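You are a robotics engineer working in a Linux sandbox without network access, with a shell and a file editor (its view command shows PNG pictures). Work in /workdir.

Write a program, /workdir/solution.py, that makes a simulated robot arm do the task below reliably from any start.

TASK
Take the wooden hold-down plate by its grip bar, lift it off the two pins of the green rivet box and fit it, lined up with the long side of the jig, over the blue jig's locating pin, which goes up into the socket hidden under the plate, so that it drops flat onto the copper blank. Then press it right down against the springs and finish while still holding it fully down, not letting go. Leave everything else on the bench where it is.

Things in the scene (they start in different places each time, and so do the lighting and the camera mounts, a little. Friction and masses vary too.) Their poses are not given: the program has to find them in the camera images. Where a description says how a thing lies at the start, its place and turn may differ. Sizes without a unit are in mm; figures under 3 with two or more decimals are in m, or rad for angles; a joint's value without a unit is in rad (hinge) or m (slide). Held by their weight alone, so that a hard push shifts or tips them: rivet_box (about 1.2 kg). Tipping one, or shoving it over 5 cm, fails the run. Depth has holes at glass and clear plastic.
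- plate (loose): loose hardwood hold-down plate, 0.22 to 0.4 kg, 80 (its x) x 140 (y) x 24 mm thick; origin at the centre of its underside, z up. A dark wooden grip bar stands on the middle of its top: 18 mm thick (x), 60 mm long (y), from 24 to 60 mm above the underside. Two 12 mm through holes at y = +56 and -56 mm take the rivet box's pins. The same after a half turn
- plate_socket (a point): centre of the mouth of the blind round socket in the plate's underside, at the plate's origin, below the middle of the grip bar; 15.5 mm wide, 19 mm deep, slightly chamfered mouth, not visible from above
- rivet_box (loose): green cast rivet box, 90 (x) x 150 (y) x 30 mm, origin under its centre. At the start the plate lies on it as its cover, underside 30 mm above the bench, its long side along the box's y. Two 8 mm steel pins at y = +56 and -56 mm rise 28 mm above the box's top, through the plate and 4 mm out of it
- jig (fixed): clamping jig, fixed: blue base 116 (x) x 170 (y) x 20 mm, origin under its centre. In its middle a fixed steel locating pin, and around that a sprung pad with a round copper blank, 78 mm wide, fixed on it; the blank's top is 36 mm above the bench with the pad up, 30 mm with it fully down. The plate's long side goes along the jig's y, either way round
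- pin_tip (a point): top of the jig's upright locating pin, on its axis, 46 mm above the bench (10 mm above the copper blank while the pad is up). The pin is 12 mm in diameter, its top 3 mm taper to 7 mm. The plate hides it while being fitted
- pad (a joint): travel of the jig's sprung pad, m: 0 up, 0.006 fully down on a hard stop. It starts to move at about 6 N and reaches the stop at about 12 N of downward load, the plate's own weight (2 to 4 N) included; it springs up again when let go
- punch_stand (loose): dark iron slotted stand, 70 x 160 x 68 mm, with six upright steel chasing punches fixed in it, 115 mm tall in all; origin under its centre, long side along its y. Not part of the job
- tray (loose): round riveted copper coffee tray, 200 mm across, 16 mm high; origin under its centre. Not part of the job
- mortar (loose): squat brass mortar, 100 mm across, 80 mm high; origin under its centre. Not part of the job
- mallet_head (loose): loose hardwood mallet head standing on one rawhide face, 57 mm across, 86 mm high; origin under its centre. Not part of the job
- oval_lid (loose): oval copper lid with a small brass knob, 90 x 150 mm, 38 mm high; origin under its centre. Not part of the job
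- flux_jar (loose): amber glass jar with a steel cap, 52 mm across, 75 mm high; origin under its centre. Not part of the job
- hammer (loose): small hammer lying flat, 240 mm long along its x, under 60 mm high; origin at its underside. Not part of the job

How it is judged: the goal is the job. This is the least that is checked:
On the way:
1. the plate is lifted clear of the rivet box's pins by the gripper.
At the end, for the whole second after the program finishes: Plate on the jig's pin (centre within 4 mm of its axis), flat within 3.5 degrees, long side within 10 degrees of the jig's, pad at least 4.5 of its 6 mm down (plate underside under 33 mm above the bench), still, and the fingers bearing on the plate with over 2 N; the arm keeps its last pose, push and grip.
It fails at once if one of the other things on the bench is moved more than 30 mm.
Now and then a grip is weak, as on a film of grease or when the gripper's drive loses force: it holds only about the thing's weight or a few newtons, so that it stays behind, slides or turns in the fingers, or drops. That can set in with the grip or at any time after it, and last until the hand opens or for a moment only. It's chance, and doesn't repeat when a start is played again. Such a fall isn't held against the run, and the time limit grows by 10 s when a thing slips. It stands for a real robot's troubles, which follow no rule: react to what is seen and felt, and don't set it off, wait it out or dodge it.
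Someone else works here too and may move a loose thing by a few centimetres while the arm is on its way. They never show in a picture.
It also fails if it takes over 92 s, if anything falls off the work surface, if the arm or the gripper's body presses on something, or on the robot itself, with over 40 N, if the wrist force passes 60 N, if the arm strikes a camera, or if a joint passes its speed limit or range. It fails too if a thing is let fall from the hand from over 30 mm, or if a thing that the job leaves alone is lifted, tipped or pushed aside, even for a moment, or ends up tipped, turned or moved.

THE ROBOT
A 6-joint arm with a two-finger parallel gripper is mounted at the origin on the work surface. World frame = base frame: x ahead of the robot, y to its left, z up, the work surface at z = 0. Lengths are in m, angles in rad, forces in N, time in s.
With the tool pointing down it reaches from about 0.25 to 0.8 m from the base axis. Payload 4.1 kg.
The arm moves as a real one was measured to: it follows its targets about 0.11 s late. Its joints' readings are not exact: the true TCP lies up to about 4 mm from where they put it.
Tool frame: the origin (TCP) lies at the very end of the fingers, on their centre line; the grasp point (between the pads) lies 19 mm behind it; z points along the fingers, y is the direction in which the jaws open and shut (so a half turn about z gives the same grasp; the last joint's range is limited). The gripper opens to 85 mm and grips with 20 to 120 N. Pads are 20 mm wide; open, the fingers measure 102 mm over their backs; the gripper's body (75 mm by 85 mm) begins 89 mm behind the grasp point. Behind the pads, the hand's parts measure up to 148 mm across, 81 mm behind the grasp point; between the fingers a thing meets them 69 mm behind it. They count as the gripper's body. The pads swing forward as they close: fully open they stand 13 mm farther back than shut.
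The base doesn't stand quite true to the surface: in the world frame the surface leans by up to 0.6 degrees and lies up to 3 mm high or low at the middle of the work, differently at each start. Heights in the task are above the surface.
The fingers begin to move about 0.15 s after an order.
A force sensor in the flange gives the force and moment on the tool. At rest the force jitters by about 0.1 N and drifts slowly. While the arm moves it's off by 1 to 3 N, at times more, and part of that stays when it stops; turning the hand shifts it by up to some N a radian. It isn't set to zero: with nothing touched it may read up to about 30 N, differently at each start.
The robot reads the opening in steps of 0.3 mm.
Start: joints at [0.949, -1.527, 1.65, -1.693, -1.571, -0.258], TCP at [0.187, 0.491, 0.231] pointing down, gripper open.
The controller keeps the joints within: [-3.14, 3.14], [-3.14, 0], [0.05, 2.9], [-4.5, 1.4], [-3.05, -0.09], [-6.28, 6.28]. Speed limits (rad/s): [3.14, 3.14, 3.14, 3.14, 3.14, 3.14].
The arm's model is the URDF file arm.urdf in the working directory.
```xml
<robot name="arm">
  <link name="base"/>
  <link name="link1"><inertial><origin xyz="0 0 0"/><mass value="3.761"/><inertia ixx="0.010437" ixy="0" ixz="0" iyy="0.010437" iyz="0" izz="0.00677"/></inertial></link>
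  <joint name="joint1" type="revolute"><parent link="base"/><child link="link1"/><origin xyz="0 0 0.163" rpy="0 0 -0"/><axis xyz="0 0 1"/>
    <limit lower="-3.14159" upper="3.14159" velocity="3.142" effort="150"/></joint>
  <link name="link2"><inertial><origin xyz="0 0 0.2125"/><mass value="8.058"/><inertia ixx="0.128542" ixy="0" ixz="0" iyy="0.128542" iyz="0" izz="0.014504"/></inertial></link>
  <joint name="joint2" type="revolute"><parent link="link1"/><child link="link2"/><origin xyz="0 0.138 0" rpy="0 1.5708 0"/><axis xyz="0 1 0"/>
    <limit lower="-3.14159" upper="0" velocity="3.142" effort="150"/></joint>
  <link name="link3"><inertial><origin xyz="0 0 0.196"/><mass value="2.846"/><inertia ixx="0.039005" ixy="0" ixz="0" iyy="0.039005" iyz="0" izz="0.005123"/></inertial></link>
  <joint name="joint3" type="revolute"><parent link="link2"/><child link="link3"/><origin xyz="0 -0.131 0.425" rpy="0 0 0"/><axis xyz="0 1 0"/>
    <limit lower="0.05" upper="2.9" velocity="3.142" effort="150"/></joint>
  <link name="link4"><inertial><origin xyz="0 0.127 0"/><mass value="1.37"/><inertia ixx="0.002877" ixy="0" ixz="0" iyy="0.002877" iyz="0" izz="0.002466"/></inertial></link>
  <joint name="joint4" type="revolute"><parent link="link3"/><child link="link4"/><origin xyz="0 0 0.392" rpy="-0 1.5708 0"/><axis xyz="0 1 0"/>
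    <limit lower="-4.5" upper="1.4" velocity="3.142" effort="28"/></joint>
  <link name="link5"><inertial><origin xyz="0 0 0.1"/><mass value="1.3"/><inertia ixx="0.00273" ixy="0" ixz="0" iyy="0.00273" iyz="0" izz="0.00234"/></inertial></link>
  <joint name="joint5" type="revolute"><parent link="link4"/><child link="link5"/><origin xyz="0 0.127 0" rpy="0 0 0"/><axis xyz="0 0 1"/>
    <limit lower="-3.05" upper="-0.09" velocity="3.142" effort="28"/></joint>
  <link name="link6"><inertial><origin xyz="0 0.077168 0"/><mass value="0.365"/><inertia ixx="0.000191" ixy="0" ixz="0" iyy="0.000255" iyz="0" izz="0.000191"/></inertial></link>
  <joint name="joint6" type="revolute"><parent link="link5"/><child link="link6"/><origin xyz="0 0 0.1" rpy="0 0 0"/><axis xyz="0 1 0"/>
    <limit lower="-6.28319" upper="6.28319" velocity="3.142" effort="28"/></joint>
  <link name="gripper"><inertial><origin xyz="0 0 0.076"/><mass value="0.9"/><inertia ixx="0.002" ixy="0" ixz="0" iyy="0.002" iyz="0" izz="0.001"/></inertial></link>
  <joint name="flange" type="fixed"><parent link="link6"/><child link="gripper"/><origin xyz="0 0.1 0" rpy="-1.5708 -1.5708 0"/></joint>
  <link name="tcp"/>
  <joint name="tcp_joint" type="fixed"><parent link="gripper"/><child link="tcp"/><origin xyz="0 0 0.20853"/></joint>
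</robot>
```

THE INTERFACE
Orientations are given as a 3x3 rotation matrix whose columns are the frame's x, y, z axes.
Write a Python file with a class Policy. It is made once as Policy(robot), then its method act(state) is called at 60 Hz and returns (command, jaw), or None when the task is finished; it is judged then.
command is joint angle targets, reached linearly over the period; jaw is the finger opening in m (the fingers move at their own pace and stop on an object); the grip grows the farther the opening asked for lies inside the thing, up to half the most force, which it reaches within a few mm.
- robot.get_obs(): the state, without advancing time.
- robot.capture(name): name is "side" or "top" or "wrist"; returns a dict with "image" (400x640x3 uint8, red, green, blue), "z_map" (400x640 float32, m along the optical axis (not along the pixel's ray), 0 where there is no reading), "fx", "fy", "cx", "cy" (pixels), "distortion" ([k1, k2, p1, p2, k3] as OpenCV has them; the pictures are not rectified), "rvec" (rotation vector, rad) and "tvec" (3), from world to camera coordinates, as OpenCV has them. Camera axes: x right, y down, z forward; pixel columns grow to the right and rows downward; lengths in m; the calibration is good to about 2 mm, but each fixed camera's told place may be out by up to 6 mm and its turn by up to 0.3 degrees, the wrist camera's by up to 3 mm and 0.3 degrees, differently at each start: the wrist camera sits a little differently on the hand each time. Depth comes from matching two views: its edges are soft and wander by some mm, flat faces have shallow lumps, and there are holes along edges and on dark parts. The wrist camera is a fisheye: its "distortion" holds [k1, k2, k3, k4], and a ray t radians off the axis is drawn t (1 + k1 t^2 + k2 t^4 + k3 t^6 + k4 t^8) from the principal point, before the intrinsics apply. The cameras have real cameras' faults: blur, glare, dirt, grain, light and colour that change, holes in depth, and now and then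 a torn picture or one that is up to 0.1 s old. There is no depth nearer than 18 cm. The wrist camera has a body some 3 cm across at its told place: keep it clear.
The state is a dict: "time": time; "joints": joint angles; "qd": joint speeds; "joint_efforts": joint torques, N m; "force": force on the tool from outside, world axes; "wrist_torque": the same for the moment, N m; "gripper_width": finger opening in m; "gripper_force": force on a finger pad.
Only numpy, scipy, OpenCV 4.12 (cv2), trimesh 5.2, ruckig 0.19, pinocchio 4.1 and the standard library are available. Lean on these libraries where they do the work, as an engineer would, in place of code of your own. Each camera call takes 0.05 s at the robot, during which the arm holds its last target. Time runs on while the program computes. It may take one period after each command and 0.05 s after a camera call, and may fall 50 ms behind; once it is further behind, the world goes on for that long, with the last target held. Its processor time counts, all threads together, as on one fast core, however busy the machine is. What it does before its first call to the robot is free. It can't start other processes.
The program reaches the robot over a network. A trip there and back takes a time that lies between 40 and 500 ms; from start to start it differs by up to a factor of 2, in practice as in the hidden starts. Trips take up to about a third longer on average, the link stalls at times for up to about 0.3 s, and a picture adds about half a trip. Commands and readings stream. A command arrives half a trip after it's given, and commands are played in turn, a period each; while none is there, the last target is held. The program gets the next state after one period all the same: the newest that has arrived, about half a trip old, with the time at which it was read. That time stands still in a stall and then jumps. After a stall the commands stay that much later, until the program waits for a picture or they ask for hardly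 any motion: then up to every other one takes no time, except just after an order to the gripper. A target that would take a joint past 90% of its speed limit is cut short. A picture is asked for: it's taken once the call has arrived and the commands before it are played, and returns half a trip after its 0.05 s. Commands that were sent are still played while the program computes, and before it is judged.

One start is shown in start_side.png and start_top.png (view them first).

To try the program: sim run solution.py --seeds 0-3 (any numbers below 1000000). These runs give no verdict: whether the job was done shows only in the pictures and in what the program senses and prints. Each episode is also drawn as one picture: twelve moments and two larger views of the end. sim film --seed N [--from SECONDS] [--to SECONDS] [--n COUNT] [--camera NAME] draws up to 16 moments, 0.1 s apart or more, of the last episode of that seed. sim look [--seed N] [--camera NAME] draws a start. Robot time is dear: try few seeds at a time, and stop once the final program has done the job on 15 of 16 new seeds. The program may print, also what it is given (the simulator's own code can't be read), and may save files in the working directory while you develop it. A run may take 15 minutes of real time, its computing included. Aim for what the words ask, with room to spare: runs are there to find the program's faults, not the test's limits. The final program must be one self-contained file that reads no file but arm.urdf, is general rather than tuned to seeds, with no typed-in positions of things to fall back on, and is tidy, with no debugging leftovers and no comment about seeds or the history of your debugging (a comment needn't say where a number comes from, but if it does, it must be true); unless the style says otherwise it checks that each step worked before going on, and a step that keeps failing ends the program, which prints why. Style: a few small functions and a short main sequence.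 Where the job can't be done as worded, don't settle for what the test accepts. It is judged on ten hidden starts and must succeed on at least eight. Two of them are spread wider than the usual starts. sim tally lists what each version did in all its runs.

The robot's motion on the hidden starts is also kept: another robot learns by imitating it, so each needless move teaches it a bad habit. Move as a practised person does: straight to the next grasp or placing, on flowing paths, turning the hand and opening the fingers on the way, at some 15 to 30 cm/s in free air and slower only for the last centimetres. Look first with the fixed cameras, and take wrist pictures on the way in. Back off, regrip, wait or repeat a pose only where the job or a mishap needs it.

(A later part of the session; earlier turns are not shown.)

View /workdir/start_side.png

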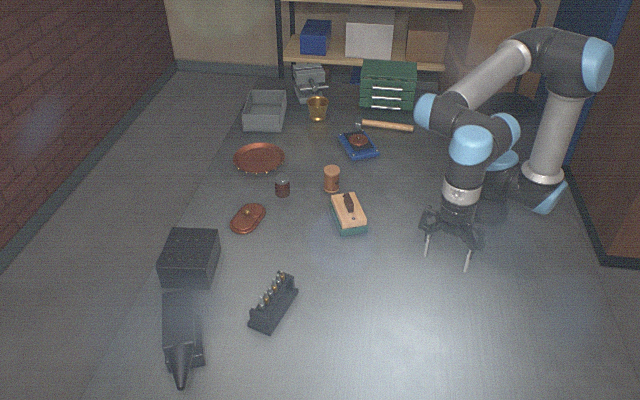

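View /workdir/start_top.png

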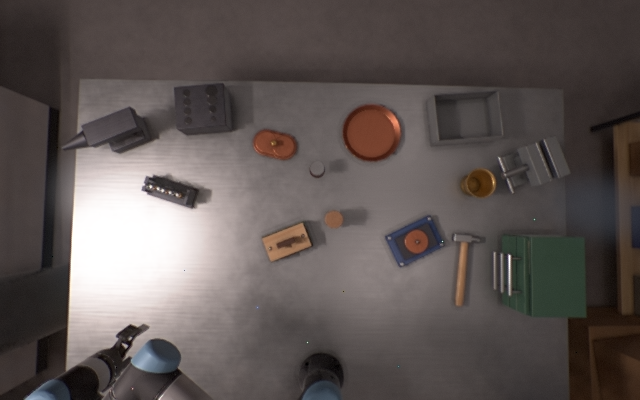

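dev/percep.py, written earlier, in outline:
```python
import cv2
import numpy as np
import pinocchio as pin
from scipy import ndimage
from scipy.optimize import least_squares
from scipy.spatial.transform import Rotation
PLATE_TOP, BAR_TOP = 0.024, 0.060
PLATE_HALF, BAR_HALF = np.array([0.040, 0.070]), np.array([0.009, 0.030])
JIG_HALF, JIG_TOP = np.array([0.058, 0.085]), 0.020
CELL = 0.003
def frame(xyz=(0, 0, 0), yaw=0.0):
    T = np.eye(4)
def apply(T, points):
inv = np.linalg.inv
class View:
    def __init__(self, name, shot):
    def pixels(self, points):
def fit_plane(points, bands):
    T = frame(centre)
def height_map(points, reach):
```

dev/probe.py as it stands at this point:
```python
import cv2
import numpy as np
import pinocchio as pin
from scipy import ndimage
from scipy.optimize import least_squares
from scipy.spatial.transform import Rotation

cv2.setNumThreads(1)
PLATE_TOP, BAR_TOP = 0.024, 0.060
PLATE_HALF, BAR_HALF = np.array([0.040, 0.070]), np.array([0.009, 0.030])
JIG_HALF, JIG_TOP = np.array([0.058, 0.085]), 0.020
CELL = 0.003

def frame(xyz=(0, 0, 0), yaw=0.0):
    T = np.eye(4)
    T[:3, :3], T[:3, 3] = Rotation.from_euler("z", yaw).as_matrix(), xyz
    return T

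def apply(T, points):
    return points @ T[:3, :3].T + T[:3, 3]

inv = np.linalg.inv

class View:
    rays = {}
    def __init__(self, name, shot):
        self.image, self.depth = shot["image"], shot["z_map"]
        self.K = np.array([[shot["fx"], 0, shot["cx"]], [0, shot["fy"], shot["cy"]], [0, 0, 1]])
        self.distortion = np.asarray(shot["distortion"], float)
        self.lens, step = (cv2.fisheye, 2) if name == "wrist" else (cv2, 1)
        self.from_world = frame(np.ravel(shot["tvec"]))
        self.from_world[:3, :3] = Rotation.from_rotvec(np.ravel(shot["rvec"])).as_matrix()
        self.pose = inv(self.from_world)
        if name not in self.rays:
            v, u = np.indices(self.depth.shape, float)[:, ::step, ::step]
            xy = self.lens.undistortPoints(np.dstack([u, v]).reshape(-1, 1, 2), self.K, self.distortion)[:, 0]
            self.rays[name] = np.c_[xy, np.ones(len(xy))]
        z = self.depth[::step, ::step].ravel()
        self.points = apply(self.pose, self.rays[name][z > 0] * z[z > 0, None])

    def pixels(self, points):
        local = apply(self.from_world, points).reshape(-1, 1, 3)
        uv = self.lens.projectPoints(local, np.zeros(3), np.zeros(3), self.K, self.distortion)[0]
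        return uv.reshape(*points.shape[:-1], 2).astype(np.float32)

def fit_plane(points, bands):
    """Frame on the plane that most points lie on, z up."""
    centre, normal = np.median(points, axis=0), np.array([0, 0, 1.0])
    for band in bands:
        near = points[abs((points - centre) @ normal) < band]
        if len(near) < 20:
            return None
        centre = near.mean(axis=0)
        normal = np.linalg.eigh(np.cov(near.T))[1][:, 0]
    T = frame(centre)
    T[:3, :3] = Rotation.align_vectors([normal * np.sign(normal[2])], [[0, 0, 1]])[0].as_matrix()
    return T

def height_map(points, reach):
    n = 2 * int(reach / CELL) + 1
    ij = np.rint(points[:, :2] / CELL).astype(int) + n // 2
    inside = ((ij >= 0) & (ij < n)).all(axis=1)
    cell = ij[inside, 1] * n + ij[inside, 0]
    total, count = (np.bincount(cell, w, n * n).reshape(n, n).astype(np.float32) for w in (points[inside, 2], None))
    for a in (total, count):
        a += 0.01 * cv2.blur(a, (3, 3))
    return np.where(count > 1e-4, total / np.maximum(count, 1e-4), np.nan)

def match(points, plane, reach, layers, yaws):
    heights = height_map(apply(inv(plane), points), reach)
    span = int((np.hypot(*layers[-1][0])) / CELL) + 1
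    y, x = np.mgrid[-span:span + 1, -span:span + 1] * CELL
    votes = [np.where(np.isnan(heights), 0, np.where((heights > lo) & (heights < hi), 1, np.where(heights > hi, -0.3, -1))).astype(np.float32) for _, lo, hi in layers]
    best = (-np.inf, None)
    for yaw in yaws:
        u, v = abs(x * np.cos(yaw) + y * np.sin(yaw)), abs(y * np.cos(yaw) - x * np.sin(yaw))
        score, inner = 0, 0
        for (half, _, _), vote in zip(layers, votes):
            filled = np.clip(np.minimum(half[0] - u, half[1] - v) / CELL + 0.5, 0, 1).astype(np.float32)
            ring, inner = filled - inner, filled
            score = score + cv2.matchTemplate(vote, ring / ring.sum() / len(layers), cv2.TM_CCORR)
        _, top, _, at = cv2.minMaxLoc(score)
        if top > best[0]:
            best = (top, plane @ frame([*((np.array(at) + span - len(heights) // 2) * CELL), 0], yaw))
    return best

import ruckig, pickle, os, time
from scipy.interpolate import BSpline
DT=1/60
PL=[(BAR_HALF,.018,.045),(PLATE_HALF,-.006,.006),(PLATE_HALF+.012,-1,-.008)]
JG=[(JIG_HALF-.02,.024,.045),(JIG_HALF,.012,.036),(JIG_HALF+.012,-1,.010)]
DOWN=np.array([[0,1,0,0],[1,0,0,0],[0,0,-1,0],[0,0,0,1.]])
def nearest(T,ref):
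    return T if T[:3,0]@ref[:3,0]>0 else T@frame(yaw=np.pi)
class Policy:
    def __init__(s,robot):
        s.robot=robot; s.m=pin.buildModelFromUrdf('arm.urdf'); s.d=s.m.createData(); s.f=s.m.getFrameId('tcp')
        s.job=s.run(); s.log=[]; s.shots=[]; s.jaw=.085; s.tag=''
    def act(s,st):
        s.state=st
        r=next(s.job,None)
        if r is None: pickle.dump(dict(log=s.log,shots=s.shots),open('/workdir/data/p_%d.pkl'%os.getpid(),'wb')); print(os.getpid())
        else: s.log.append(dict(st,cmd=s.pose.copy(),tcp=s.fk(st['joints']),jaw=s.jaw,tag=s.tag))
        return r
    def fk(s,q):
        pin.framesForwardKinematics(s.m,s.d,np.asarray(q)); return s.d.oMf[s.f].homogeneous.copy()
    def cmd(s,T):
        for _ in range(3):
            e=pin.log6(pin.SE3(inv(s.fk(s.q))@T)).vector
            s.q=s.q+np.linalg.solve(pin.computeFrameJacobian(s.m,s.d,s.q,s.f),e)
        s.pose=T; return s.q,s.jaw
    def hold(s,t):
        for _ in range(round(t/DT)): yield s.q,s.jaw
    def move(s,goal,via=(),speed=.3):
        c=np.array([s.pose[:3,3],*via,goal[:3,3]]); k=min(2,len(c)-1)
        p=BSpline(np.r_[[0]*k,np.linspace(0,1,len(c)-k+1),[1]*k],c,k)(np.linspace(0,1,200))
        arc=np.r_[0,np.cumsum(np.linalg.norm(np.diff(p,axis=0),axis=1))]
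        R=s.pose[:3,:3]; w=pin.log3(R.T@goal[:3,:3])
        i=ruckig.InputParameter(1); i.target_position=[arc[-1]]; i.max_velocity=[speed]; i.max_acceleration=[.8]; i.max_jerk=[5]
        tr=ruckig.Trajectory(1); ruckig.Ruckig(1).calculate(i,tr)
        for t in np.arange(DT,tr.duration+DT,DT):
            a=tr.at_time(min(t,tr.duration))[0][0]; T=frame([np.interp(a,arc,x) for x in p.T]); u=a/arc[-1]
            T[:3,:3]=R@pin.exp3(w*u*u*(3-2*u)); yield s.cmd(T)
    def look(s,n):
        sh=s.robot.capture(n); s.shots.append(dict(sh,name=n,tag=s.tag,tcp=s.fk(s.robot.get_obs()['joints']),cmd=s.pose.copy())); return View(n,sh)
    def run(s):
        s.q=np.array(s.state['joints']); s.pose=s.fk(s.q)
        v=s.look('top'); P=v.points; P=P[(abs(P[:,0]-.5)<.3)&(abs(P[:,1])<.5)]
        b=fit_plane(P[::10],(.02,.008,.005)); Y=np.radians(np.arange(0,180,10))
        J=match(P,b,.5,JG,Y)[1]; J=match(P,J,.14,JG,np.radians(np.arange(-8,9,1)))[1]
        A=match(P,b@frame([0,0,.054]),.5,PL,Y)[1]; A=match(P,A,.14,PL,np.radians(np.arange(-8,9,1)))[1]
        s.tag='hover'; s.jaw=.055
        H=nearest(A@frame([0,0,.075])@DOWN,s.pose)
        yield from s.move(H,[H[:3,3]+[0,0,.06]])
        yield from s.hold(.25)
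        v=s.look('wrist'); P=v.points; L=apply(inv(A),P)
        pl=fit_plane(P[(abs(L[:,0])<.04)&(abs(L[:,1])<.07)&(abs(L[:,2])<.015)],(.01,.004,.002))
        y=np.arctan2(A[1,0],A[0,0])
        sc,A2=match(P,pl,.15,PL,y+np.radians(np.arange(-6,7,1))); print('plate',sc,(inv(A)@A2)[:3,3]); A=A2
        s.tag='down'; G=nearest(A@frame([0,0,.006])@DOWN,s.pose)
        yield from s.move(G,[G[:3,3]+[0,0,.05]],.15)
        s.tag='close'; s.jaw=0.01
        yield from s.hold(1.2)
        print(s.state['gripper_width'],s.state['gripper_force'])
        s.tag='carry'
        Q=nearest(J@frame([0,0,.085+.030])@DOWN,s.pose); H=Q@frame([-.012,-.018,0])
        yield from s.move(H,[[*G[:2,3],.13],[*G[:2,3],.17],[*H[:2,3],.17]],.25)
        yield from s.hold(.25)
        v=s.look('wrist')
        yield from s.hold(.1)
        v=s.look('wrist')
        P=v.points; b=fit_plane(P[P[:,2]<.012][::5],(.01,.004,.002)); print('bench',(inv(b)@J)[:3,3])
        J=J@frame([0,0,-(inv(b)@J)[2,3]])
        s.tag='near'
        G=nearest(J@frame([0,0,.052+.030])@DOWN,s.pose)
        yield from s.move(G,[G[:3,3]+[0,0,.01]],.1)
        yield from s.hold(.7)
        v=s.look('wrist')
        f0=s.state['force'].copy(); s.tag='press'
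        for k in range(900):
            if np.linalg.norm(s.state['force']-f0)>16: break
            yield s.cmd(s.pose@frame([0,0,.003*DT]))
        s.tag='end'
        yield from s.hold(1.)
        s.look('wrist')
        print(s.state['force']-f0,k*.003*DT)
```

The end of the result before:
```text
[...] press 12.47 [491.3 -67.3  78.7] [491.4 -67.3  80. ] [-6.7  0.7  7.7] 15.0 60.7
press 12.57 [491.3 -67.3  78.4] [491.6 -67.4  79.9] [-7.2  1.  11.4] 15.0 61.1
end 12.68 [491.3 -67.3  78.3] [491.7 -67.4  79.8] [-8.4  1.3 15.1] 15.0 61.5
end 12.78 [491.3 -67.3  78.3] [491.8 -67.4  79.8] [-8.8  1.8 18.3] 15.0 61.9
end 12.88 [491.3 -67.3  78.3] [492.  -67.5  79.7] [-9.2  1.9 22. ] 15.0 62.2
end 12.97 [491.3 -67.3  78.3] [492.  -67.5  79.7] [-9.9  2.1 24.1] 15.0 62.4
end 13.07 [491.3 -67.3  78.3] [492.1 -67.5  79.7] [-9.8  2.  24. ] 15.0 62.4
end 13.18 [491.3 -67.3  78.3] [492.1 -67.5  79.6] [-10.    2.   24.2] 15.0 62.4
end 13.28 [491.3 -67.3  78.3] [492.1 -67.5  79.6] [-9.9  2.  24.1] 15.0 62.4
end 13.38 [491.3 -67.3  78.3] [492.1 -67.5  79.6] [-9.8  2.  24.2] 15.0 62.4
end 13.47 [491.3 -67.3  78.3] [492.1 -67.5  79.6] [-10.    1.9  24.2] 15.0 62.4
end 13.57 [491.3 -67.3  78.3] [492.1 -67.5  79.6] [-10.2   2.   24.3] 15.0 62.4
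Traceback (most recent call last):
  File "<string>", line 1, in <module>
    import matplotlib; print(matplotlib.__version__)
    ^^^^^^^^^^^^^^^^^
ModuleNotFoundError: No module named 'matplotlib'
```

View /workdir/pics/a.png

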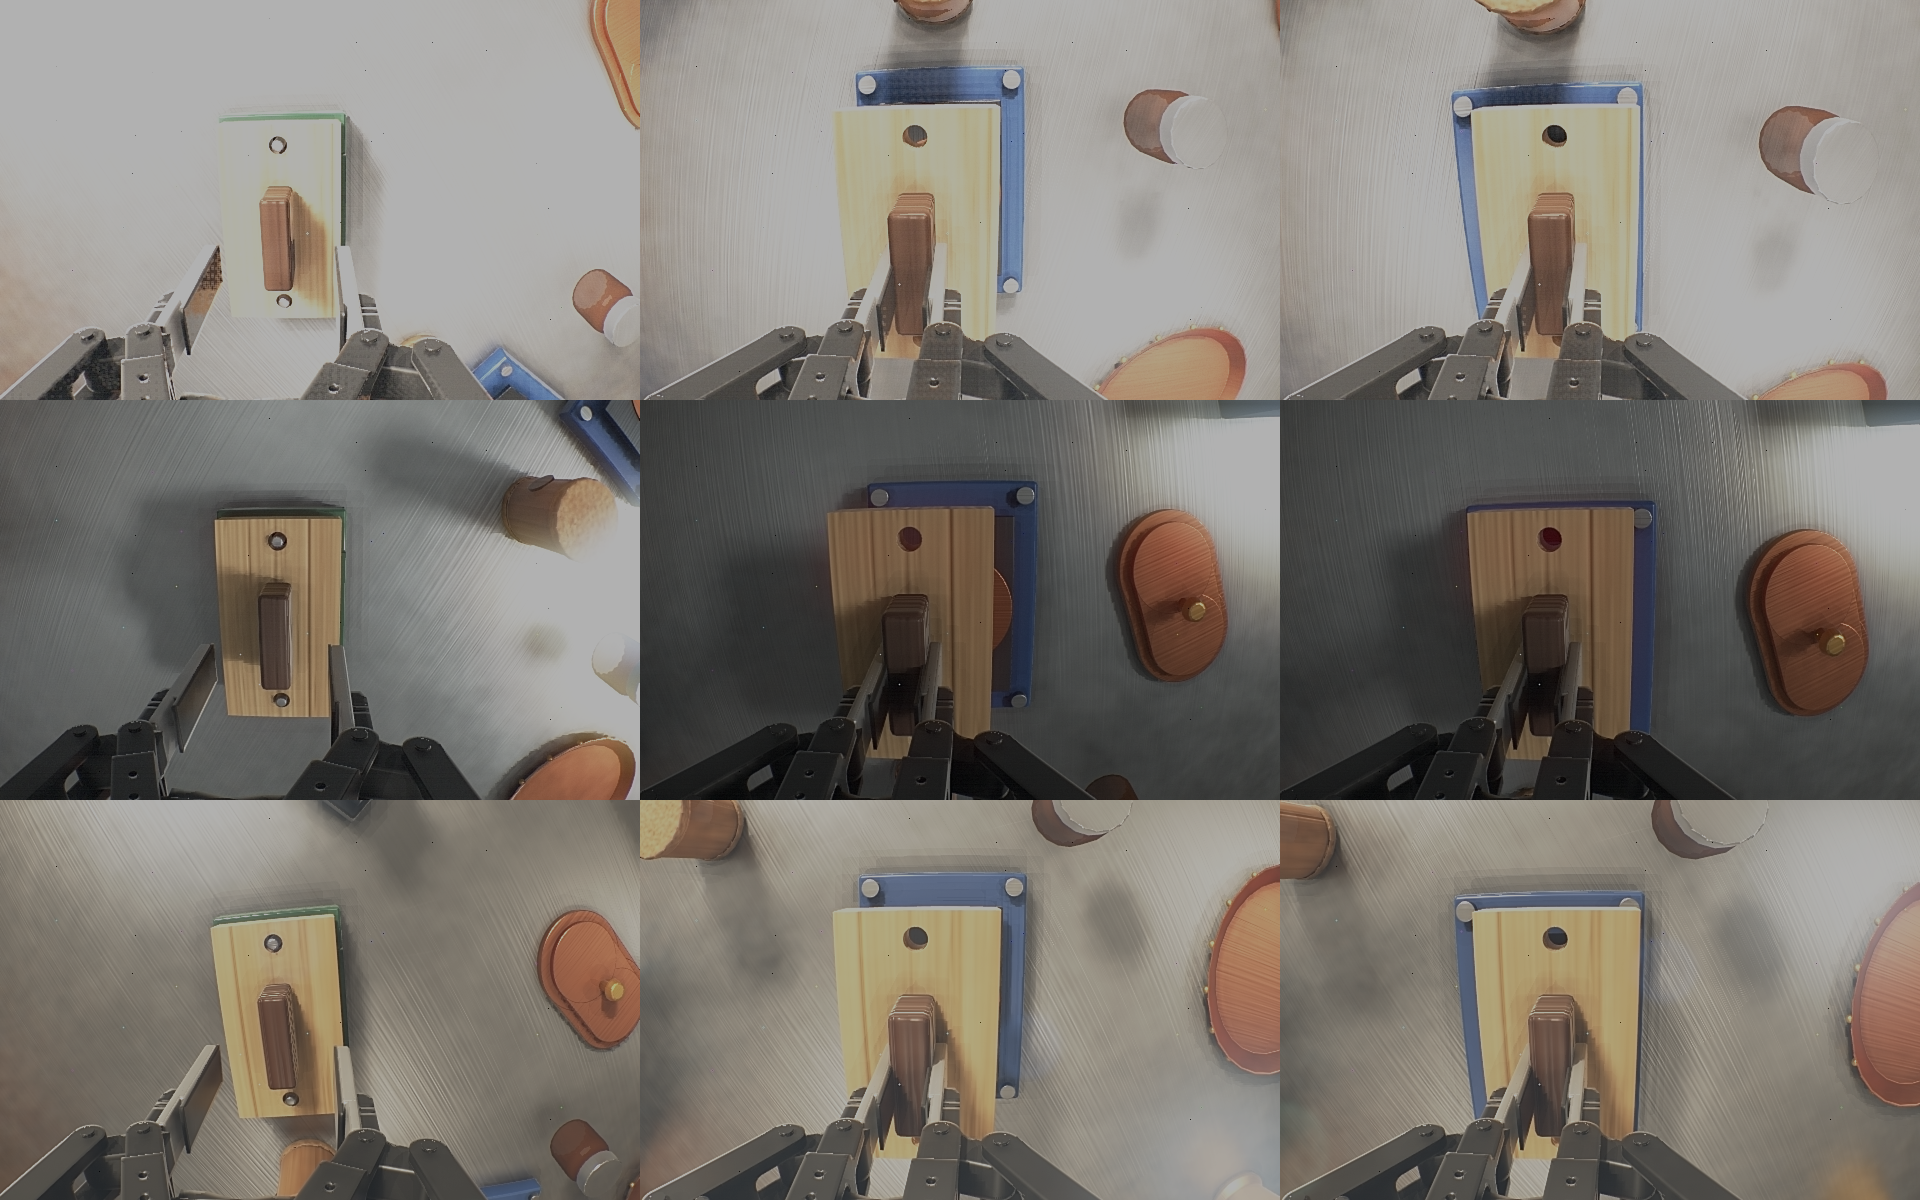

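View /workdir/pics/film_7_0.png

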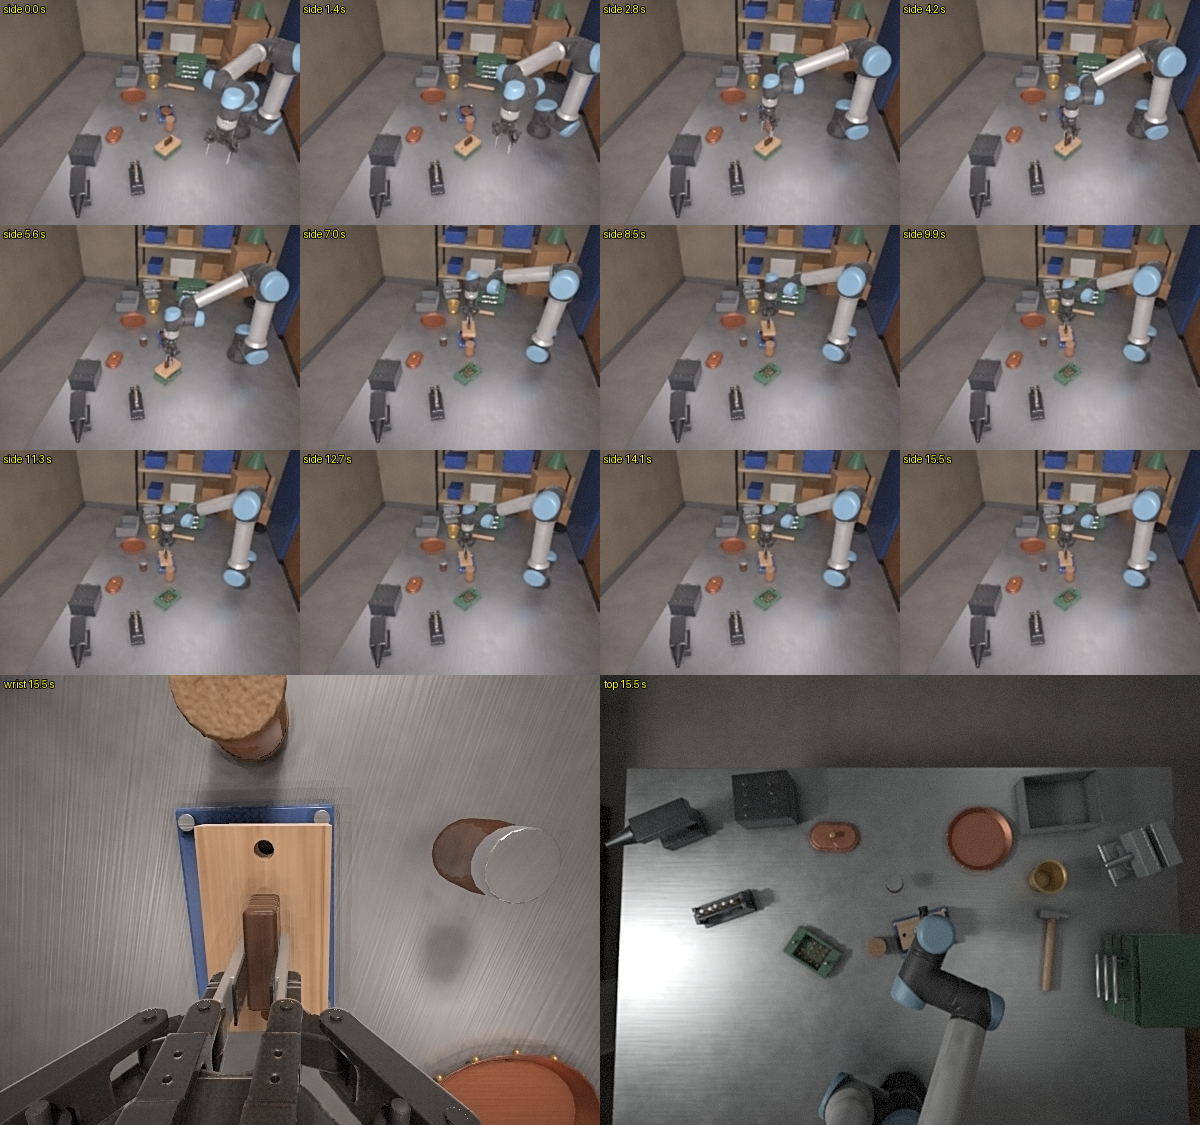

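```bash
cd /workdir; cat > dev/t2.py <<'E'
import sys,pickle,glob,time; sys.path.insert(0,'dev')
from percep import *
rows=[]
for f in ['data/p_4350.pkl','data/p_4348.pkl','data/p_4347.pkl']:
    d=pickle.load(open(f,'rb')); S=d['shots']; r=[]
    for i in (1,2,3,4,5):
        s=S[i]; v=View('wrist',s); L=apply(inv(s['tcp']),v.points)
        if i==1:
            for sg in(-1,1):
                F=L[(abs(L[:,0])<.02)&(abs(L[:,1]*sg-.03)<.012)&(L[:,2]<.012)]
                print('finger',len(F),np.percentile(F,[5,50,95],axis=0).T.round(4).tolist())
        else:
            k=(abs(L[:,0])<.06)&(abs(L[:,1])<.035)&(abs(L[:,1])>.015)&(abs(L[:,2]-.006)<.01)
            T=fit_plane(L[k],(.006,.003,.002)); print(i,'plate z at tcp',round(T[:3,3]@T[:3,2]/T[2,2]*1e3,2),'tilt',np.degrees(T[:2,2]).round(2),end=' ')
            P=v.points; b=fit_plane(P[P[:,2]<.012][::5],(.01,.004,.002)); print('bench normal in tool',np.degrees(s['tcp'][:3,:3].T@b[:3,2])[:2].round(2),'tcp h',round((inv(b)@s['tcp'])[2,3]*1e3,2),'tcp z',round(s['tcp'][2,3]*1e3,2), 'res',apply(inv(b),P[abs(apply(inv(b),P)[:,2])<.004])[:,2].std().round(5))
        if i in(1,2):
            z=s['z_map']; H=np.zeros((200,320)); H[z[::2,::2]>0]=v.points[:,2]
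            im=cv2.applyColorMap(np.clip((H+.01)/.16*255,0,255).astype('uint8'),cv2.COLORMAP_TURBO); im[H==0]=0
            r.append(cv2.resize(im,None,fx=2,fy=2,interpolation=0))
    r.append(cv2.resize(S[2]['image'][40:240,150:470,::-1],None,fx=2,fy=2,interpolation=0))
    rows.append(np.hstack(r))
cv2.imwrite('pics/a.png',np.vstack(rows))
E
python3 dev/t2.py
```

View /workdir/pics/a.png

```text
finger 145 [[-0.0123, 0.0017, 0.0086], [-0.0329, -0.027, -0.0263], [-0.0261, -0.0159, 0.0016]]
finger 71 [[-0.0082, 0.0082, 0.009], [0.0289, 0.0317, 0.0365], [-0.0234, -0.0159, 0.0058]]
2 plate z at tcp 6.32 tilt [-0.05 -0.13] bench normal in tool [0.32 0.56] tcp h 115.15 tcp z 118.65 res 0.0009
3 plate z at tcp 6.34 tilt [-0.03 -0.12] bench normal in tool [0.33 0.56] tcp h 115.14 tcp z 118.64 res 0.0009
4 plate z at tcp 6.33 tilt [-0.04 -0.18] bench normal in tool [0.32 0.56] tcp h 81.4 tcp z 85.15 res 0.00079
5 plate z at tcp 6.24 tilt [ 0.19 -0.57] bench normal in tool [0.16 0.74] tcp h 76.07 tcp z 79.65 res 0.00079
finger 153 [[-0.0127, 0.0022, 0.0089], [-0.036, -0.0297, -0.0291], [-0.0243, -0.0158, 0.0032]]
finger 71 [[-0.0047, 0.0087, 0.0094], [0.0255, 0.0289, 0.0337], [-0.0215, -0.0154, -0.0012]]
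2 plate z at tcp 6.57 tilt [0.05 0.02] bench normal in tool [0.67 0.01] tcp h 110.56 tcp z 112.87 res 0.00074
3 plate z at tcp 6.55 tilt [ 0.01 -0.04] bench normal in tool [0.68 0.01] tcp h 110.57 tcp z 112.88 res 0.00075
4 plate z at tcp 6.56 tilt [ 0. -0.] bench normal in tool [0.67 0.  ] tcp h 81.35 tcp z 83.64 res 0.00073
5 plate z at tcp 6.5 tilt [-0.57 -0.3 ] bench normal in tool [0.74 0.29] tcp h 76.19 tcp z 78.17 res 0.00072
finger 162 [[-0.0113, 0.0012, 0.008], [-0.033, -0.0271, -0.0266], [-0.0251, -0.0154, 0.0002]]
finger 75 [[-0.0055, 0.0075, 0.0082], [0.0281, 0.031, 0.0358], [-0.0232, -0.0148, 0.0017]]
2 plate z at tcp 6.37 tilt [0.02 0.1 ] bench normal in tool [0.43 0.1 ] tcp h 115.38 tcp z 114.41 res 0.00097
3 plate z at tcp 6.33 tilt [-0.04  0.06] bench normal in tool [0.42 0.09] tcp h 115.35 tcp z 114.41 res 0.00097
4 plate z at tcp 6.36 tilt [-0.04  0.03] bench normal in tool [0.43 0.08] tcp h 81.52 tcp z 80.81 res 0.00094
5 plate z at tcp 6.3 tilt [-0.17 -0.43] bench normal in tool [0.46 0.33] tcp h 76.03 tcp z 75.12 res 0.00093
```

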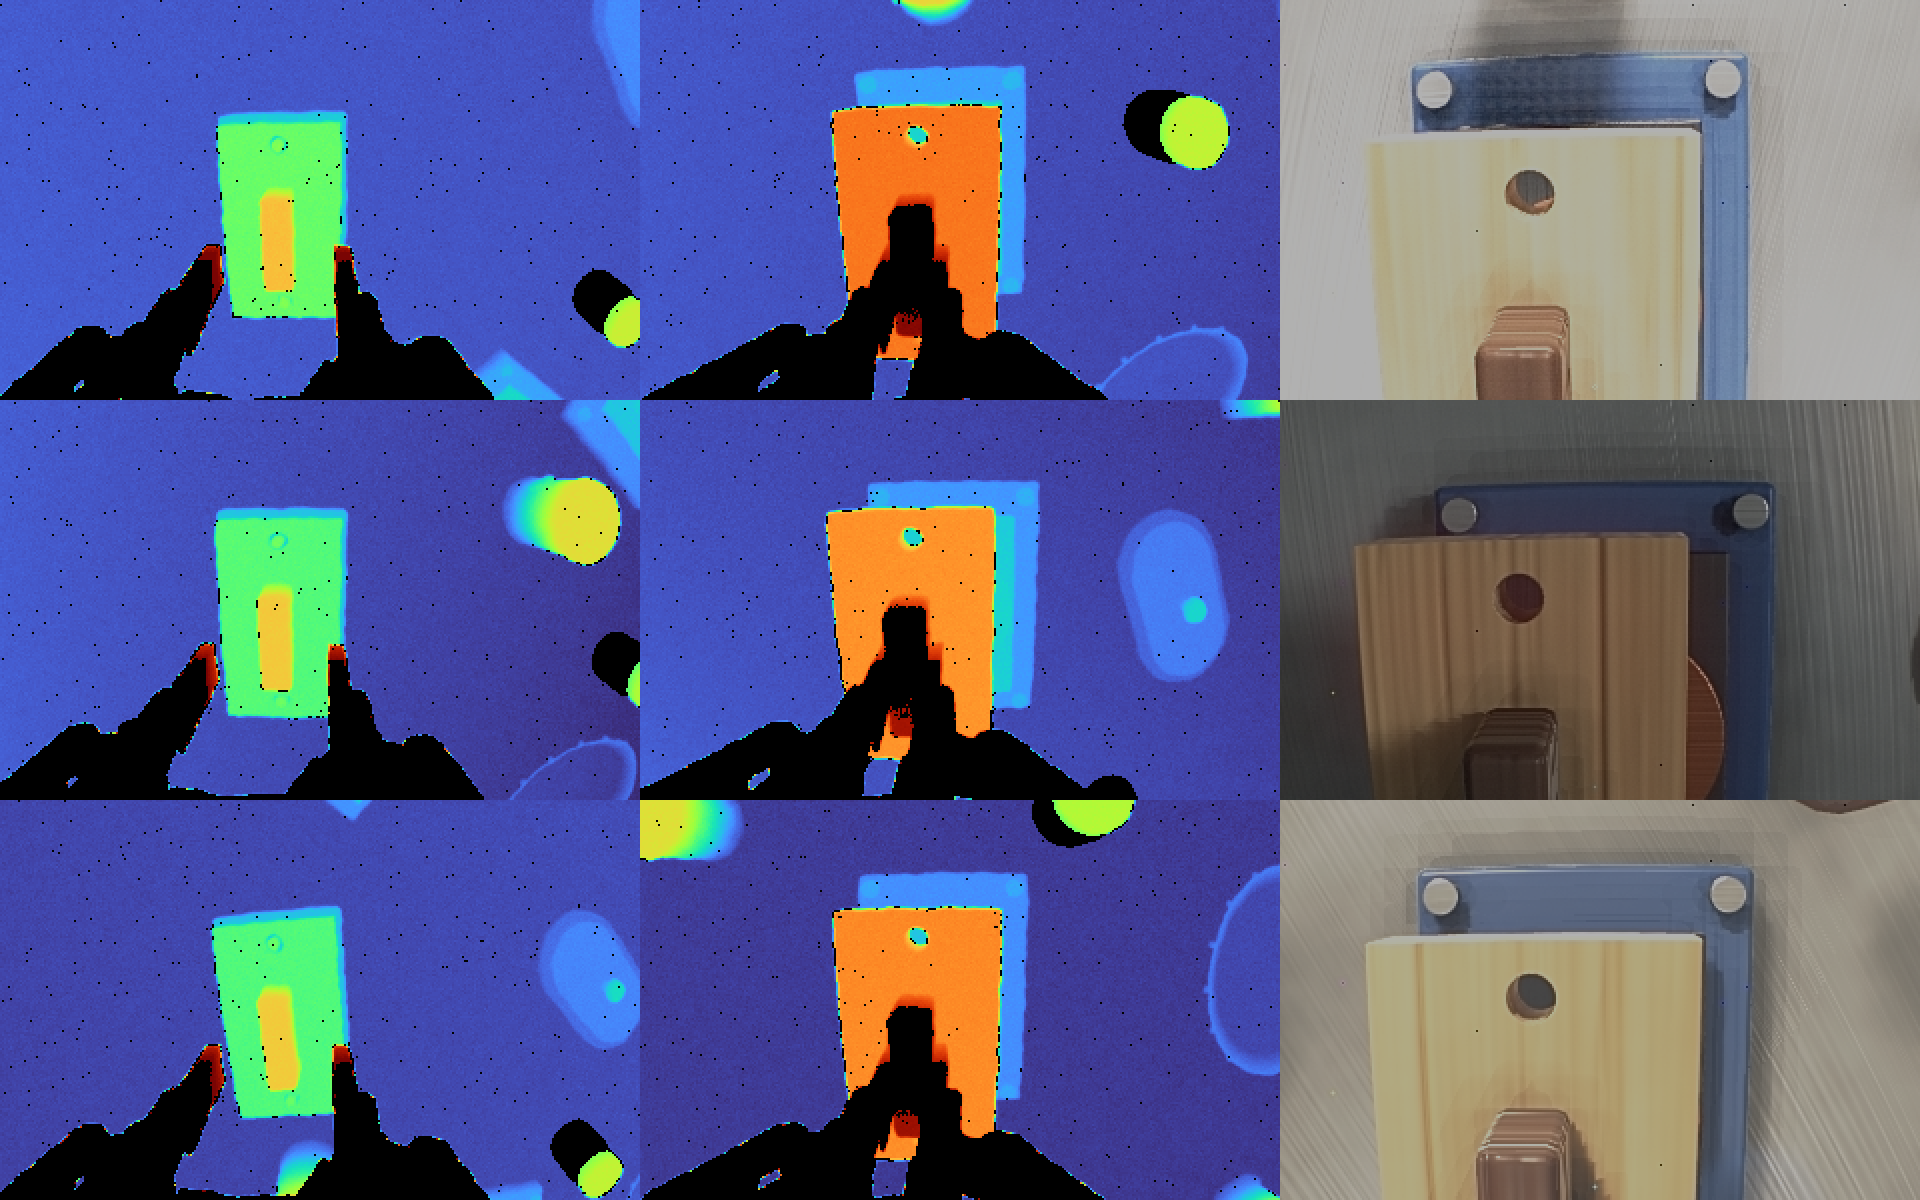

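```bash
cd /workdir; cat > dev/t3.py <<'E'
import sys,pickle,glob,time; sys.path.insert(0,'dev')
from percep import *
PL=[(BAR_HALF,.018,.045),(PLATE_HALF,-.006,.006),(PLATE_HALF+.012,-1,-.008)]
JG=[(JIG_HALF-.02,.004,.025),(JIG_HALF,-.008,.016),(JIG_HALF+.012,-1,-.010)]
def outline(half):
    P=[];N=[]
    for a in (0,1):
        for s in(-1,1):
            t=np.arange(-half[1-a]+.006,half[1-a]-.005,.003)
            p=np.zeros((len(t),3)); p[:,a]=s*half[a]; p[:,1-a]=t; n=np.zeros_like(p); n[:,a]=s; P.append(p);N.append(n)
    return np.vstack(P),np.vstack(N)
def trace(v,T,half,thick,mode,band=.005):
    P,N=outline(half); off=np.arange(-.012,.0121,.0004)
    for it in range(3):
        W=apply(T,P[:,None]+N[:,None]*off[:,None]); uv=v.pixels(W)
        z=cv2.remap(v.depth,uv,None,cv2.INTER_NEAREST); dz=np.where(z>0,z-apply(v.from_world,W)[...,2],-1)
        on,past=abs(dz)<band,dz>=band
        c=np.cumsum(on*1-past,1); a=c.argmax(1); b=len(off)-1-c[:,::-1].argmax(1)
        ok=(c.max(1)>8)&(c.max(1)-c[:,-1]>8)&(b-a<7); e=(off[a]+off[b])/2+.0002
        if mode=='col' and it==2:
            cam=apply(inv(T),v.pose[:3,3]); Q=P.copy(); Q[((cam-P)*N).sum(1)>0,2]=-thick
            o=np.arange(-.004,.0041,.0002); uv=v.pixels(apply(T,Q[:,None]+N[:,None]*o[:,None]))
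            col=cv2.remap(v.image.astype(np.float32),uv,None,cv2.INTER_LINEAR)
            g=np.linalg.norm(ndimage.gaussian_filter1d(col,2,axis=1,order=1),axis=2); e=o[g.argmax(1)]
        A=np.c_[N[:,:2],P[:,0]*N[:,1]-P[:,1]*N[:,0]][ok]
        x=least_squares(lambda x:A@x-e[ok],np.zeros(3),jac=lambda x:A.copy(),loss='soft_l1',f_scale=.0005).x
        T=T@frame([*x[:2],0],x[2])
    r=e[ok]-A@x
    sides=[(int(k.sum()),round(float(np.median(r[k]))*1e3,2)) if k.any() else None for k in [(N[ok]==n).all(1) for n in([1,0,0],[-1,0,0],[0,1,0],[0,-1,0])]]
    return T,sides,round(r.std()*1e3,2)
def show(T): return (T[:2,3]*1e3).round(2).tolist(), round(np.degrees(np.arctan2(T[1,0],T[0,0])),2)
if __name__=='__main__':
  for f in ['data/p_4350.pkl','data/p_4348.pkl','data/p_4347.pkl']:
    d=pickle.load(open(f,'rb')); S=d['shots']; print(f)
    for i in (1,2,3,4):
        s=S[i]; v=View('wrist',s); P=v.points; L=apply(inv(s['tcp']),P); y=np.arctan2(s['tcp'][1,1],s['tcp'][0,1]); Y=y+np.radians(np.arange(-8,9,4))
        k=(abs(L[:,0])<.05)&(abs(L[:,1])<.035)&(L[:,2]>0)
        T=match(P,fit_plane(P[k],(.006,.003,.002)),.15,PL,Y); print(i,'plate',round(T[0],2))
        for m in('dep','col'):
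            A,sd,r=trace(v,T[1],PLATE_HALF,.024,m); print('   ',m,show(inv(s['tcp'])@A),sd,r)
        if i>1:
            b=fit_plane(P[P[:,2]<.012][::5],(.01,.004,.002)); q=apply(inv(b),s['tcp'][:3,3]); b=b@frame([q[0],q[1],.02])
            T=match(P[P[:,2]<.05],b,.15,JG,Y); print(i,'jig',round(T[0],2))
            for m in('dep','col'):
                A,sd,r=trace(v,T[1],JIG_HALF,.02,m); print('   ',m,show(A),sd,r)
E
python3 dev/t3.py
python3 - <<'E'
import pickle,numpy as np
d=pickle.load(open('/workdir/data/p_4348.pkl','rb'))
for l in [l for l in d['log'] if l['tag']=='close'][::3]+[l for l in d['log'] if l['tag']=='carry'][:70:3]: print(l['tag'],round(l['time'],2),(l['tcp'][:3,3]*1e3).round(1),(l['force']-d['log'][0]['force']).round(1),round(l['gripper_width']*1e3,1),round(l['gripper_force'],1))
E
```

```text
data/p_4350.pkl
1 plate 0.82
    dep ([-11.63, -4.01], np.float64(89.1)) [(26, -0.6), (41, -0.21), (23, -0.26), (23, -0.54)] 0.52
    col ([-12.38, -4.68], np.float64(90.19)) [(26, 0.06), (41, 0.07), (23, 0.55), (23, 0.52)] 0.86
2 plate 0.51
    dep ([2.18, 0.74], np.float64(90.02)) [(38, -0.62), (30, -0.58), (23, 0.14), (5, -0.55)] 0.46
    col ([2.24, 0.9], np.float64(89.96)) [(38, 0.03), (30, -0.02), (23, 0.08), (5, 0.5)] 0.79
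2 jig 0.39
    dep ([483.13, -72.16], np.float64(16.34)) [(50, -0.13), (3, -2.29), (35, -0.25), (2, -2.29)] 0.69
    col ([483.51, -72.48], np.float64(16.53)) [(50, -0.04), (3, -1.64), (35, 0.18), (2, -2.56)] 0.97
3 plate 0.49
    dep ([-16.98, 0.55], np.float64(90.24)) [(32, -0.32), (23, -0.59), (3, -0.27), None] 0.51
    col ([-17.5, 0.87], np.float64(90.2)) [(32, 0.09), (23, -0.08), (3, 0.04), None] 1.0
3 jig 0.39
    dep ([483.25, -72.19], np.float64(16.28)) [(51, -0.14), (4, -1.07), (35, -0.22), (2, -2.51)] 0.59
    col ([483.51, -72.64], np.float64(16.55)) [(51, -0.05), (4, -1.73), (35, 0.25), (2, -2.81)] 1.06
4 plate 0.53
    dep ([2.16, 0.62], np.float64(89.86)) [(38, -0.61), (30, -0.59), (23, -0.2), (4, -0.6)] 0.42
    col ([2.18, 1.2], np.float64(90.0)) [(38, 1.29), (30, 0.65), (23, -0.03), (4, 0.25)] 0.85
4 jig 0.39
    dep ([485.76, -71.44], np.float64(16.38)) [(12, -1.84), (44, -0.16), (35, -0.18), None] 0.73
    col ([485.75, -72.58], np.float64(16.04)) [(12, -1.19), (44, -0.2), (35, 0.42), None] 0.95
data/p_4348.pkl
1 plate 0.82
    dep ([-8.11, -4.71], np.float64(89.87)) [(26, -0.97), (43, -0.55), (23, -0.56), (22, -0.64)] 0.55
    col ([-9.69, -5.01], np.float64(90.36)) [(26, -0.12), (43, -0.03), (23, -1.16), (22, -0.93)] 0.57
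2 plate 0.53
    dep ([1.25, -2.11], np.float64(89.9)) [(37, -0.61), (29, -0.59), (22, -0.16), (6, -1.04)] 0.54
    col ([1.0, -1.83], np.float64(89.79)) [(37, -0.1), (29, -0.1), (22, 0.04), (6, -0.13)] 0.47
2 jig 0.43
    dep ([578.95, 187.68], np.float64(-5.59)) [(51, -0.19), (1, -2.21), (35, -0.19), (5, -3.01)] 0.86
    col ([578.6, 188.04], np.float64(-5.21)) [(51, 0.01), (1, -3.1), (35, -0.06), (5, -2.2)] 0.87
3 plate 0.54
    dep ([1.3, -2.03], np.float64(89.72)) [(37, -0.58), (28, -0.97), (23, -0.18), (5, -1.04)] 0.49
    col ([1.01, -1.79], np.float64(89.75)) [(37, -0.07), (28, -0.15), (23, 0.09), (5, -0.32)] 0.51
3 jig 0.42
    dep ([579.06, 187.67], np.float64(-5.57)) [(50, 0.17), (1, -2.57), (35, -0.21), (5, -3.8)] 0.9
    col ([578.68, 188.01], np.float64(-5.19)) [(50, -0.03), (1, -2.85), (35, -0.07), (5, -2.21)] 0.83
4 plate 0.53
    dep ([1.28, -2.03], np.float64(89.98)) [(37, -0.56), (29, -1.02), (22, -0.25), (6, -0.75)] 0.51
    col ([1.08, -1.84], np.float64(89.76)) [(37, -0.09), (29, -0.09), (22, 0.0), (6, -0.12)] 0.18
4 jig 0.32
    dep ([579.28, 187.85], np.float64(-5.54)) [(49, -0.16), None, (6, 0.14), None] 0.34
    col ([579.57, 187.46], np.float64(-5.27)) [(49, 0.17), None, (6, -0.0), None] 1.03
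data/p_4347.pkl
1 plate 0.84
    dep ([-10.27, -3.31], np.float64(85.18)) [(27, -0.62), (43, -0.21), (23, -0.21), (21, -0.6)] 0.51
    col ([-10.83, -3.72], np.float64(85.5)) [(27, 0.04), (43, 0.02), (23, 0.07), (21, 0.09)] 0.34
2 plate 0.5
    dep ([1.17, 0.43], np.float64(90.71)) [(37, -0.56), (29, -0.54), (23, -0.17), (6, -0.38)] 0.46
    col ([1.19, 0.5], np.float64(90.29)) [(37, 0.08), (29, 0.04), (23, 0.02), (6, 0.01)] 0.66
2 jig 0.38
    dep ([493.69, -71.1], np.float64(-29.97)) [(51, 0.17), (4, -0.77), (35, -0.18), (1, -1.82)] 0.52
    col ([492.07, -71.95], np.float64(-29.47)) [(51, -0.11), (4, -3.45), (35, -0.03), (1, -3.41)] 1.28
3 plate 0.51
    dep ([1.2, 0.39], np.float64(90.63)) [(37, -0.6), (29, -0.6), (22, -0.13), (5, -0.66)] 0.51
    col ([1.17, 0.49], np.float64(90.32)) [(37, 0.09), (29, 0.03), (22, -0.01), (5, -0.02)] 0.61
3 jig 0.38
    dep ([493.33, -70.98], np.float64(-30.0)) [(50, -0.19), (4, -1.8), (35, -0.15), (1, -1.85)] 0.58
    col ([492.13, -71.99], np.float64(-29.51)) [(50, -0.04), (4, -3.16), (35, -0.07), (1, -3.36)] 1.21
4 plate 0.54
    dep ([1.27, 0.51], np.float64(90.41)) [(38, -0.6), (29, -0.59), (21, -0.17), (6, -0.22)] 0.48
    col ([1.24, 0.58], np.float64(90.22)) [(38, 0.04), (29, 0.07), (21, -0.03), (6, -0.11)] 0.09
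4 jig 0.39
    dep ([495.78, -71.79], np.float64(-29.94)) [(1, -1.79), (44, -0.03), (35, -0.19), None] 0.48
    col ([494.35, -74.06], np.float64(-30.17)) [(1, 2.01), (44, 0.03), (35, -0.11), None] 0.83
close 5.05 [ 406.2 -141.5  104.9] [1.  3.7 0.6] 54.9 0.0
close 5.1 [ 406.2 -142.6   97.7] [2.1 4.3 0.3] 54.9 0.0
close 5.15 [ 406.1 -143.4   90.3] [2.1 3.5 0.8] 54.9 0.0
close 5.2 [ 406.1 -143.9   83.1] [1.8 4.  0.2] 54.9 0.0
close 5.25 [ 406.  -144.2   76.4] [ 1.8  4.3 -1.2] 54.9 0.0
close 5.29 [ 405.9 -144.3   71.7] [ 1.5  3.3 -0.5] 54.9 0.0
close 5.35 [ 405.9 -144.4   66.9] [ 1.8  3.2 -0.4] 54.9 0.0
close 5.4 [ 405.8 -144.4   64.5] [ 1.8  3.4 -0.4] 54.9 0.0
close 5.45 [ 405.9 -144.5   63.4] [ 1.9  3.6 -0.1] 54.9 0.0
close 5.5 [ 405.9 -144.5   62.9] [1.9 3.5 0.3] 54.9 0.0
close 5.55 [ 406.  -144.5   62.7] [2.  3.8 0.5] 54.9 0.0
close 5.6 [ 406.  -144.6   62.6] [1.8 3.9 0.3] 51.5 0.0
close 5.64 [ 406.  -144.6   62.6] [2.  3.8 0.2] 45.4 0.0
close 5.7 [ 406.  -144.6   62.6] [2.  3.8 0.3] 36.5 0.0
close 5.75 [ 406.  -144.6   62.6] [1.9 3.9 0.3] 29.0 0.0
close 5.8 [ 406.1 -144.5   62.6] [6.2 6.  2.7] 21.5 0.8
close 5.85 [ 406.4 -144.6   62.9] [-0.1  7.8 17.2] 15.0 59.9
close 5.9 [ 406.5 -144.7   63. ] [2.7 5.6 7.4] 15.0 60.1
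close 5.95 [ 406.5 -144.7   63. ] [2.6 5.6 7.1] 15.0 60.1
close 5.99 [ 406.5 -144.7   63. ] [2.4 5.6 7.2] 15.0 60.1
close 6.05 [ 406.5 -144.7   63. ] [2.7 5.7 7.1] 15.0 60.1
close 6.1 [ 406.5 -144.7   63. ] [2.6 5.6 7.4] 15.0 60.1
close 6.15 [ 406.5 -144.7   63. ] [2.7 5.5 7.3] 15.0 60.1
close 6.2 [ 406.5 -144.7   63. ] [2.7 5.7 7.3] 15.0 60.1
carry 6.25 [ 406.5 -144.7   63. ] [2.7 5.6 7.3] 15.0 60.1
carry 6.3 [ 406.5 -144.7   63. ] [2.8 5.4 7.2] 15.0 60.1
carry 6.35 [ 406.5 -144.7   63. ] [2.7 5.3 7. ] 15.0 60.1
carry 6.4 [ 406.5 -144.7   63. ] [2.7 5.4 7.3] 15.0 60.1
carry 6.45 [ 406.5 -144.7   63. ] [2.7 5.4 7.2] 15.0 60.1
carry 6.5 [ 406.5 -144.7   63. ] [2.7 5.5 7.2] 15.0 60.1
carry 6.55 [ 406.5 -144.7   63. ] [2.8 5.5 7.2] 15.0 60.1
carry 6.6 [ 406.5 -144.7   63. ] [2.8 5.6 7.1] 15.0 60.1
carry 6.65 [ 406.5 -144.7   63. ] [2.6 5.6 7.2] 15.0 60.1
carry 6.7 [ 406.5 -144.7   63.1] [3.5 4.9 5.1] 15.0 60.0
carry 6.75 [ 406.3 -144.6   63.1] [ 3.9  4.  -2.3] 15.0 59.2
carry 6.8 [ 406.  -144.3   63.6] [ 3.5  5.  -5.5] 15.0 59.0
carry 6.85 [ 405.8 -144.2   65.4] [ 3.8  5.3 -5.8] 15.0 59.0
carry 6.9 [ 405.8 -144.2   68.7] [ 4.1  4.7 -6. ] 15.0 59.0
carry 6.95 [ 405.8 -144.2   73.5] [ 2.8  4.8 -5.6] 15.0 59.0
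carry 7.0 [ 405.8 -144.2   80.4] [ 3.2  4.1 -5.8] 15.0 59.0
carry 7.05 [ 405.8 -144.3   89.3] [ 3.9  4.3 -6. ] 15.0 59.0
carry 7.09 [ 405.8 -144.4   97.9] [ 1.8  4.2 -4.9] 15.0 59.1
carry 7.15 [ 405.9 -144.5  111.3] [ 1.7  5.4 -4.3] 15.0 59.1
carry 7.2 [ 406.  -144.6  123.4] [ 1.1  4.2 -4.7] 15.0 59.1
carry 7.25 [ 406.2 -144.4  135.8] [ 0.9  2.  -3.9] 15.0 59.1
carry 7.3 [ 407.6 -142.1  146.9] [ 0.4 -0.7 -2.3] 15.0 59.2
carry 7.35 [ 410.9 -135.5  154.6] [-0.2  0.8 -1.5] 15.0 59.2
carry 7.4 [ 415.2 -126.1  159.3] [ 1.2  1.6 -2.5] 15.0 59.2
```

```bash
cd /workdir; python3 - <<'E'
s=open('dev/probe.py').read()
s=s[:s.index("        s.tag='close'")].replace("frame([0,0,.006])","frame([0,0,.010])")+'''
        for j in (.018,.017,.0165,.016,.015,.014,.013,.012):
            s.jaw=j; yield from s.hold(1.); print(j,s.state['gripper_width'],s.state['gripper_force'])
        s.jaw=.03; yield from s.hold(.8); f0=s.state['force'].copy()
        s.jaw=.016; yield from s.hold(1.2)
        for k in range(240):
            if np.linalg.norm(s.state['force']-f0)>42: break
            if k%12==0: print(round(k*.002*DT*1e3,1),(s.state['force']-f0).round(1),s.state['gripper_width'],round(s.state['gripper_force'],1))
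            yield s.cmd(s.pose@frame([0,0,.002*DT]))
'''
open('dev/probe2.py','w').write(s)
E
sim run dev/probe2.py --seeds 4-5
```

```text
seed 4: ran (18.17 s, 0.21 s of it while the program computed)
  peaks (forces smoothed over 0.04 s; joint_speed as a share of its limit): {'wrist_N': 47.7, 'joint_speed': 0.2}
  printed:
    plate 0.8280279040336609 [0.00235604 0.00176736 0.00286683]
    0.018 0.018073 1.590922437608242
    0.017 0.017391 14.014678001403809
    0.0165 0.01705 20.960162580013275
    0.016 0.016708999999999998 27.870716750621796
    0.015 0.016027 41.5741753578186
    0.014 0.015004 55.131770968437195
    0.013 0.015004 59.551037549972534
    0.012 0.015004 59.551339745521545
    0.0 [ 0.2 -0.1  1.5] 0.016708999999999998 27.8
    0.4 [ 0.3 -0.1  1.3] 0.016708999999999998 27.8
    0.8 [-1.2 -0.3  5. ] 0.016708999999999998 28.1
    1.2 [-2.5 -0.1  9. ] 0.016708999999999998 28.6
    1.6 [-3.2 -0.3 12.3] 0.016708999999999998 28.9
    2.0 [-3.8 -0.4 16.9] 0.016708999999999998 29.3
    2.4 [-4.8 -0.3 20.7] 0.016708999999999998 29.7
    2.8 [-5.9 -0.4 24.7] 0.016708999999999998 30.1
    3.2 [-6.7 -0.2 28.6] 0.016708999999999998 30.5
    3.6 [-7.6 -0.2 32.9] 0.016708999999999998 30.8
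    4.0 [-8.5 -0.3 36. ] 0.016708999999999998 31.2
    4.4 [-9.  -0.4 39. ] 0.016708999999999998 31.4
    7080
seed 5: ran (19.48 s, 0.24 s of it while the program computed)
  peaks (forces smoothed over 0.04 s; joint_speed as a share of its limit): {'wrist_N': 49.73, 'joint_speed': 0.27}
  printed:
    plate 0.817760705947876 [ 0.00187623 -0.00069815  0.00321377]
    0.018 0.018073 0.3226942567562219
    0.017 0.017391 13.619090616703033
    0.0165 0.01705 20.396547317504883
    0.016 0.016708999999999998 27.137422263622284
    0.015 0.016027 40.49618482589722
    0.014 0.015004 53.7059086561203
    0.013 0.014662999999999999 59.66179311275482
    0.012 0.014662999999999999 59.66186821460724
    0.0 [-0.3  0.2  1.9] 0.016708999999999998 27.1
    0.4 [-0.4  0.1  1.8] 0.016708999999999998 27.1
    0.8 [-0.2 -0.   2. ] 0.016708999999999998 27.1
    1.2 [-1.9  0.9  6.1] 0.016708999999999998 27.5
    1.6 [-2.5  1.4 10.7] 0.016708999999999998 28.0
    2.0 [-2.8  2.  14.5] 0.016708999999999998 28.4
    2.4 [-4.   2.6 18.8] 0.016708999999999998 28.8
    2.8 [-4.7  2.8 23.4] 0.016708999999999998 29.2
    3.2 [-5.4  3.5 27.7] 0.016708999999999998 29.6
    3.6 [-6.2  4.  31.8] 0.016708999999999998 29.9
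    4.0 [-7.6  5.1 36.2] 0.016708999999999998 30.4
    4.4 [-7.3  5.2 40.2] 0.016708999999999998 30.9
    7082
seed 4 drawn, picture: /workdir/pics/film_9_4.png
seed 5 drawn, picture: /workdir/pics/film_9_5.png
2 run
```

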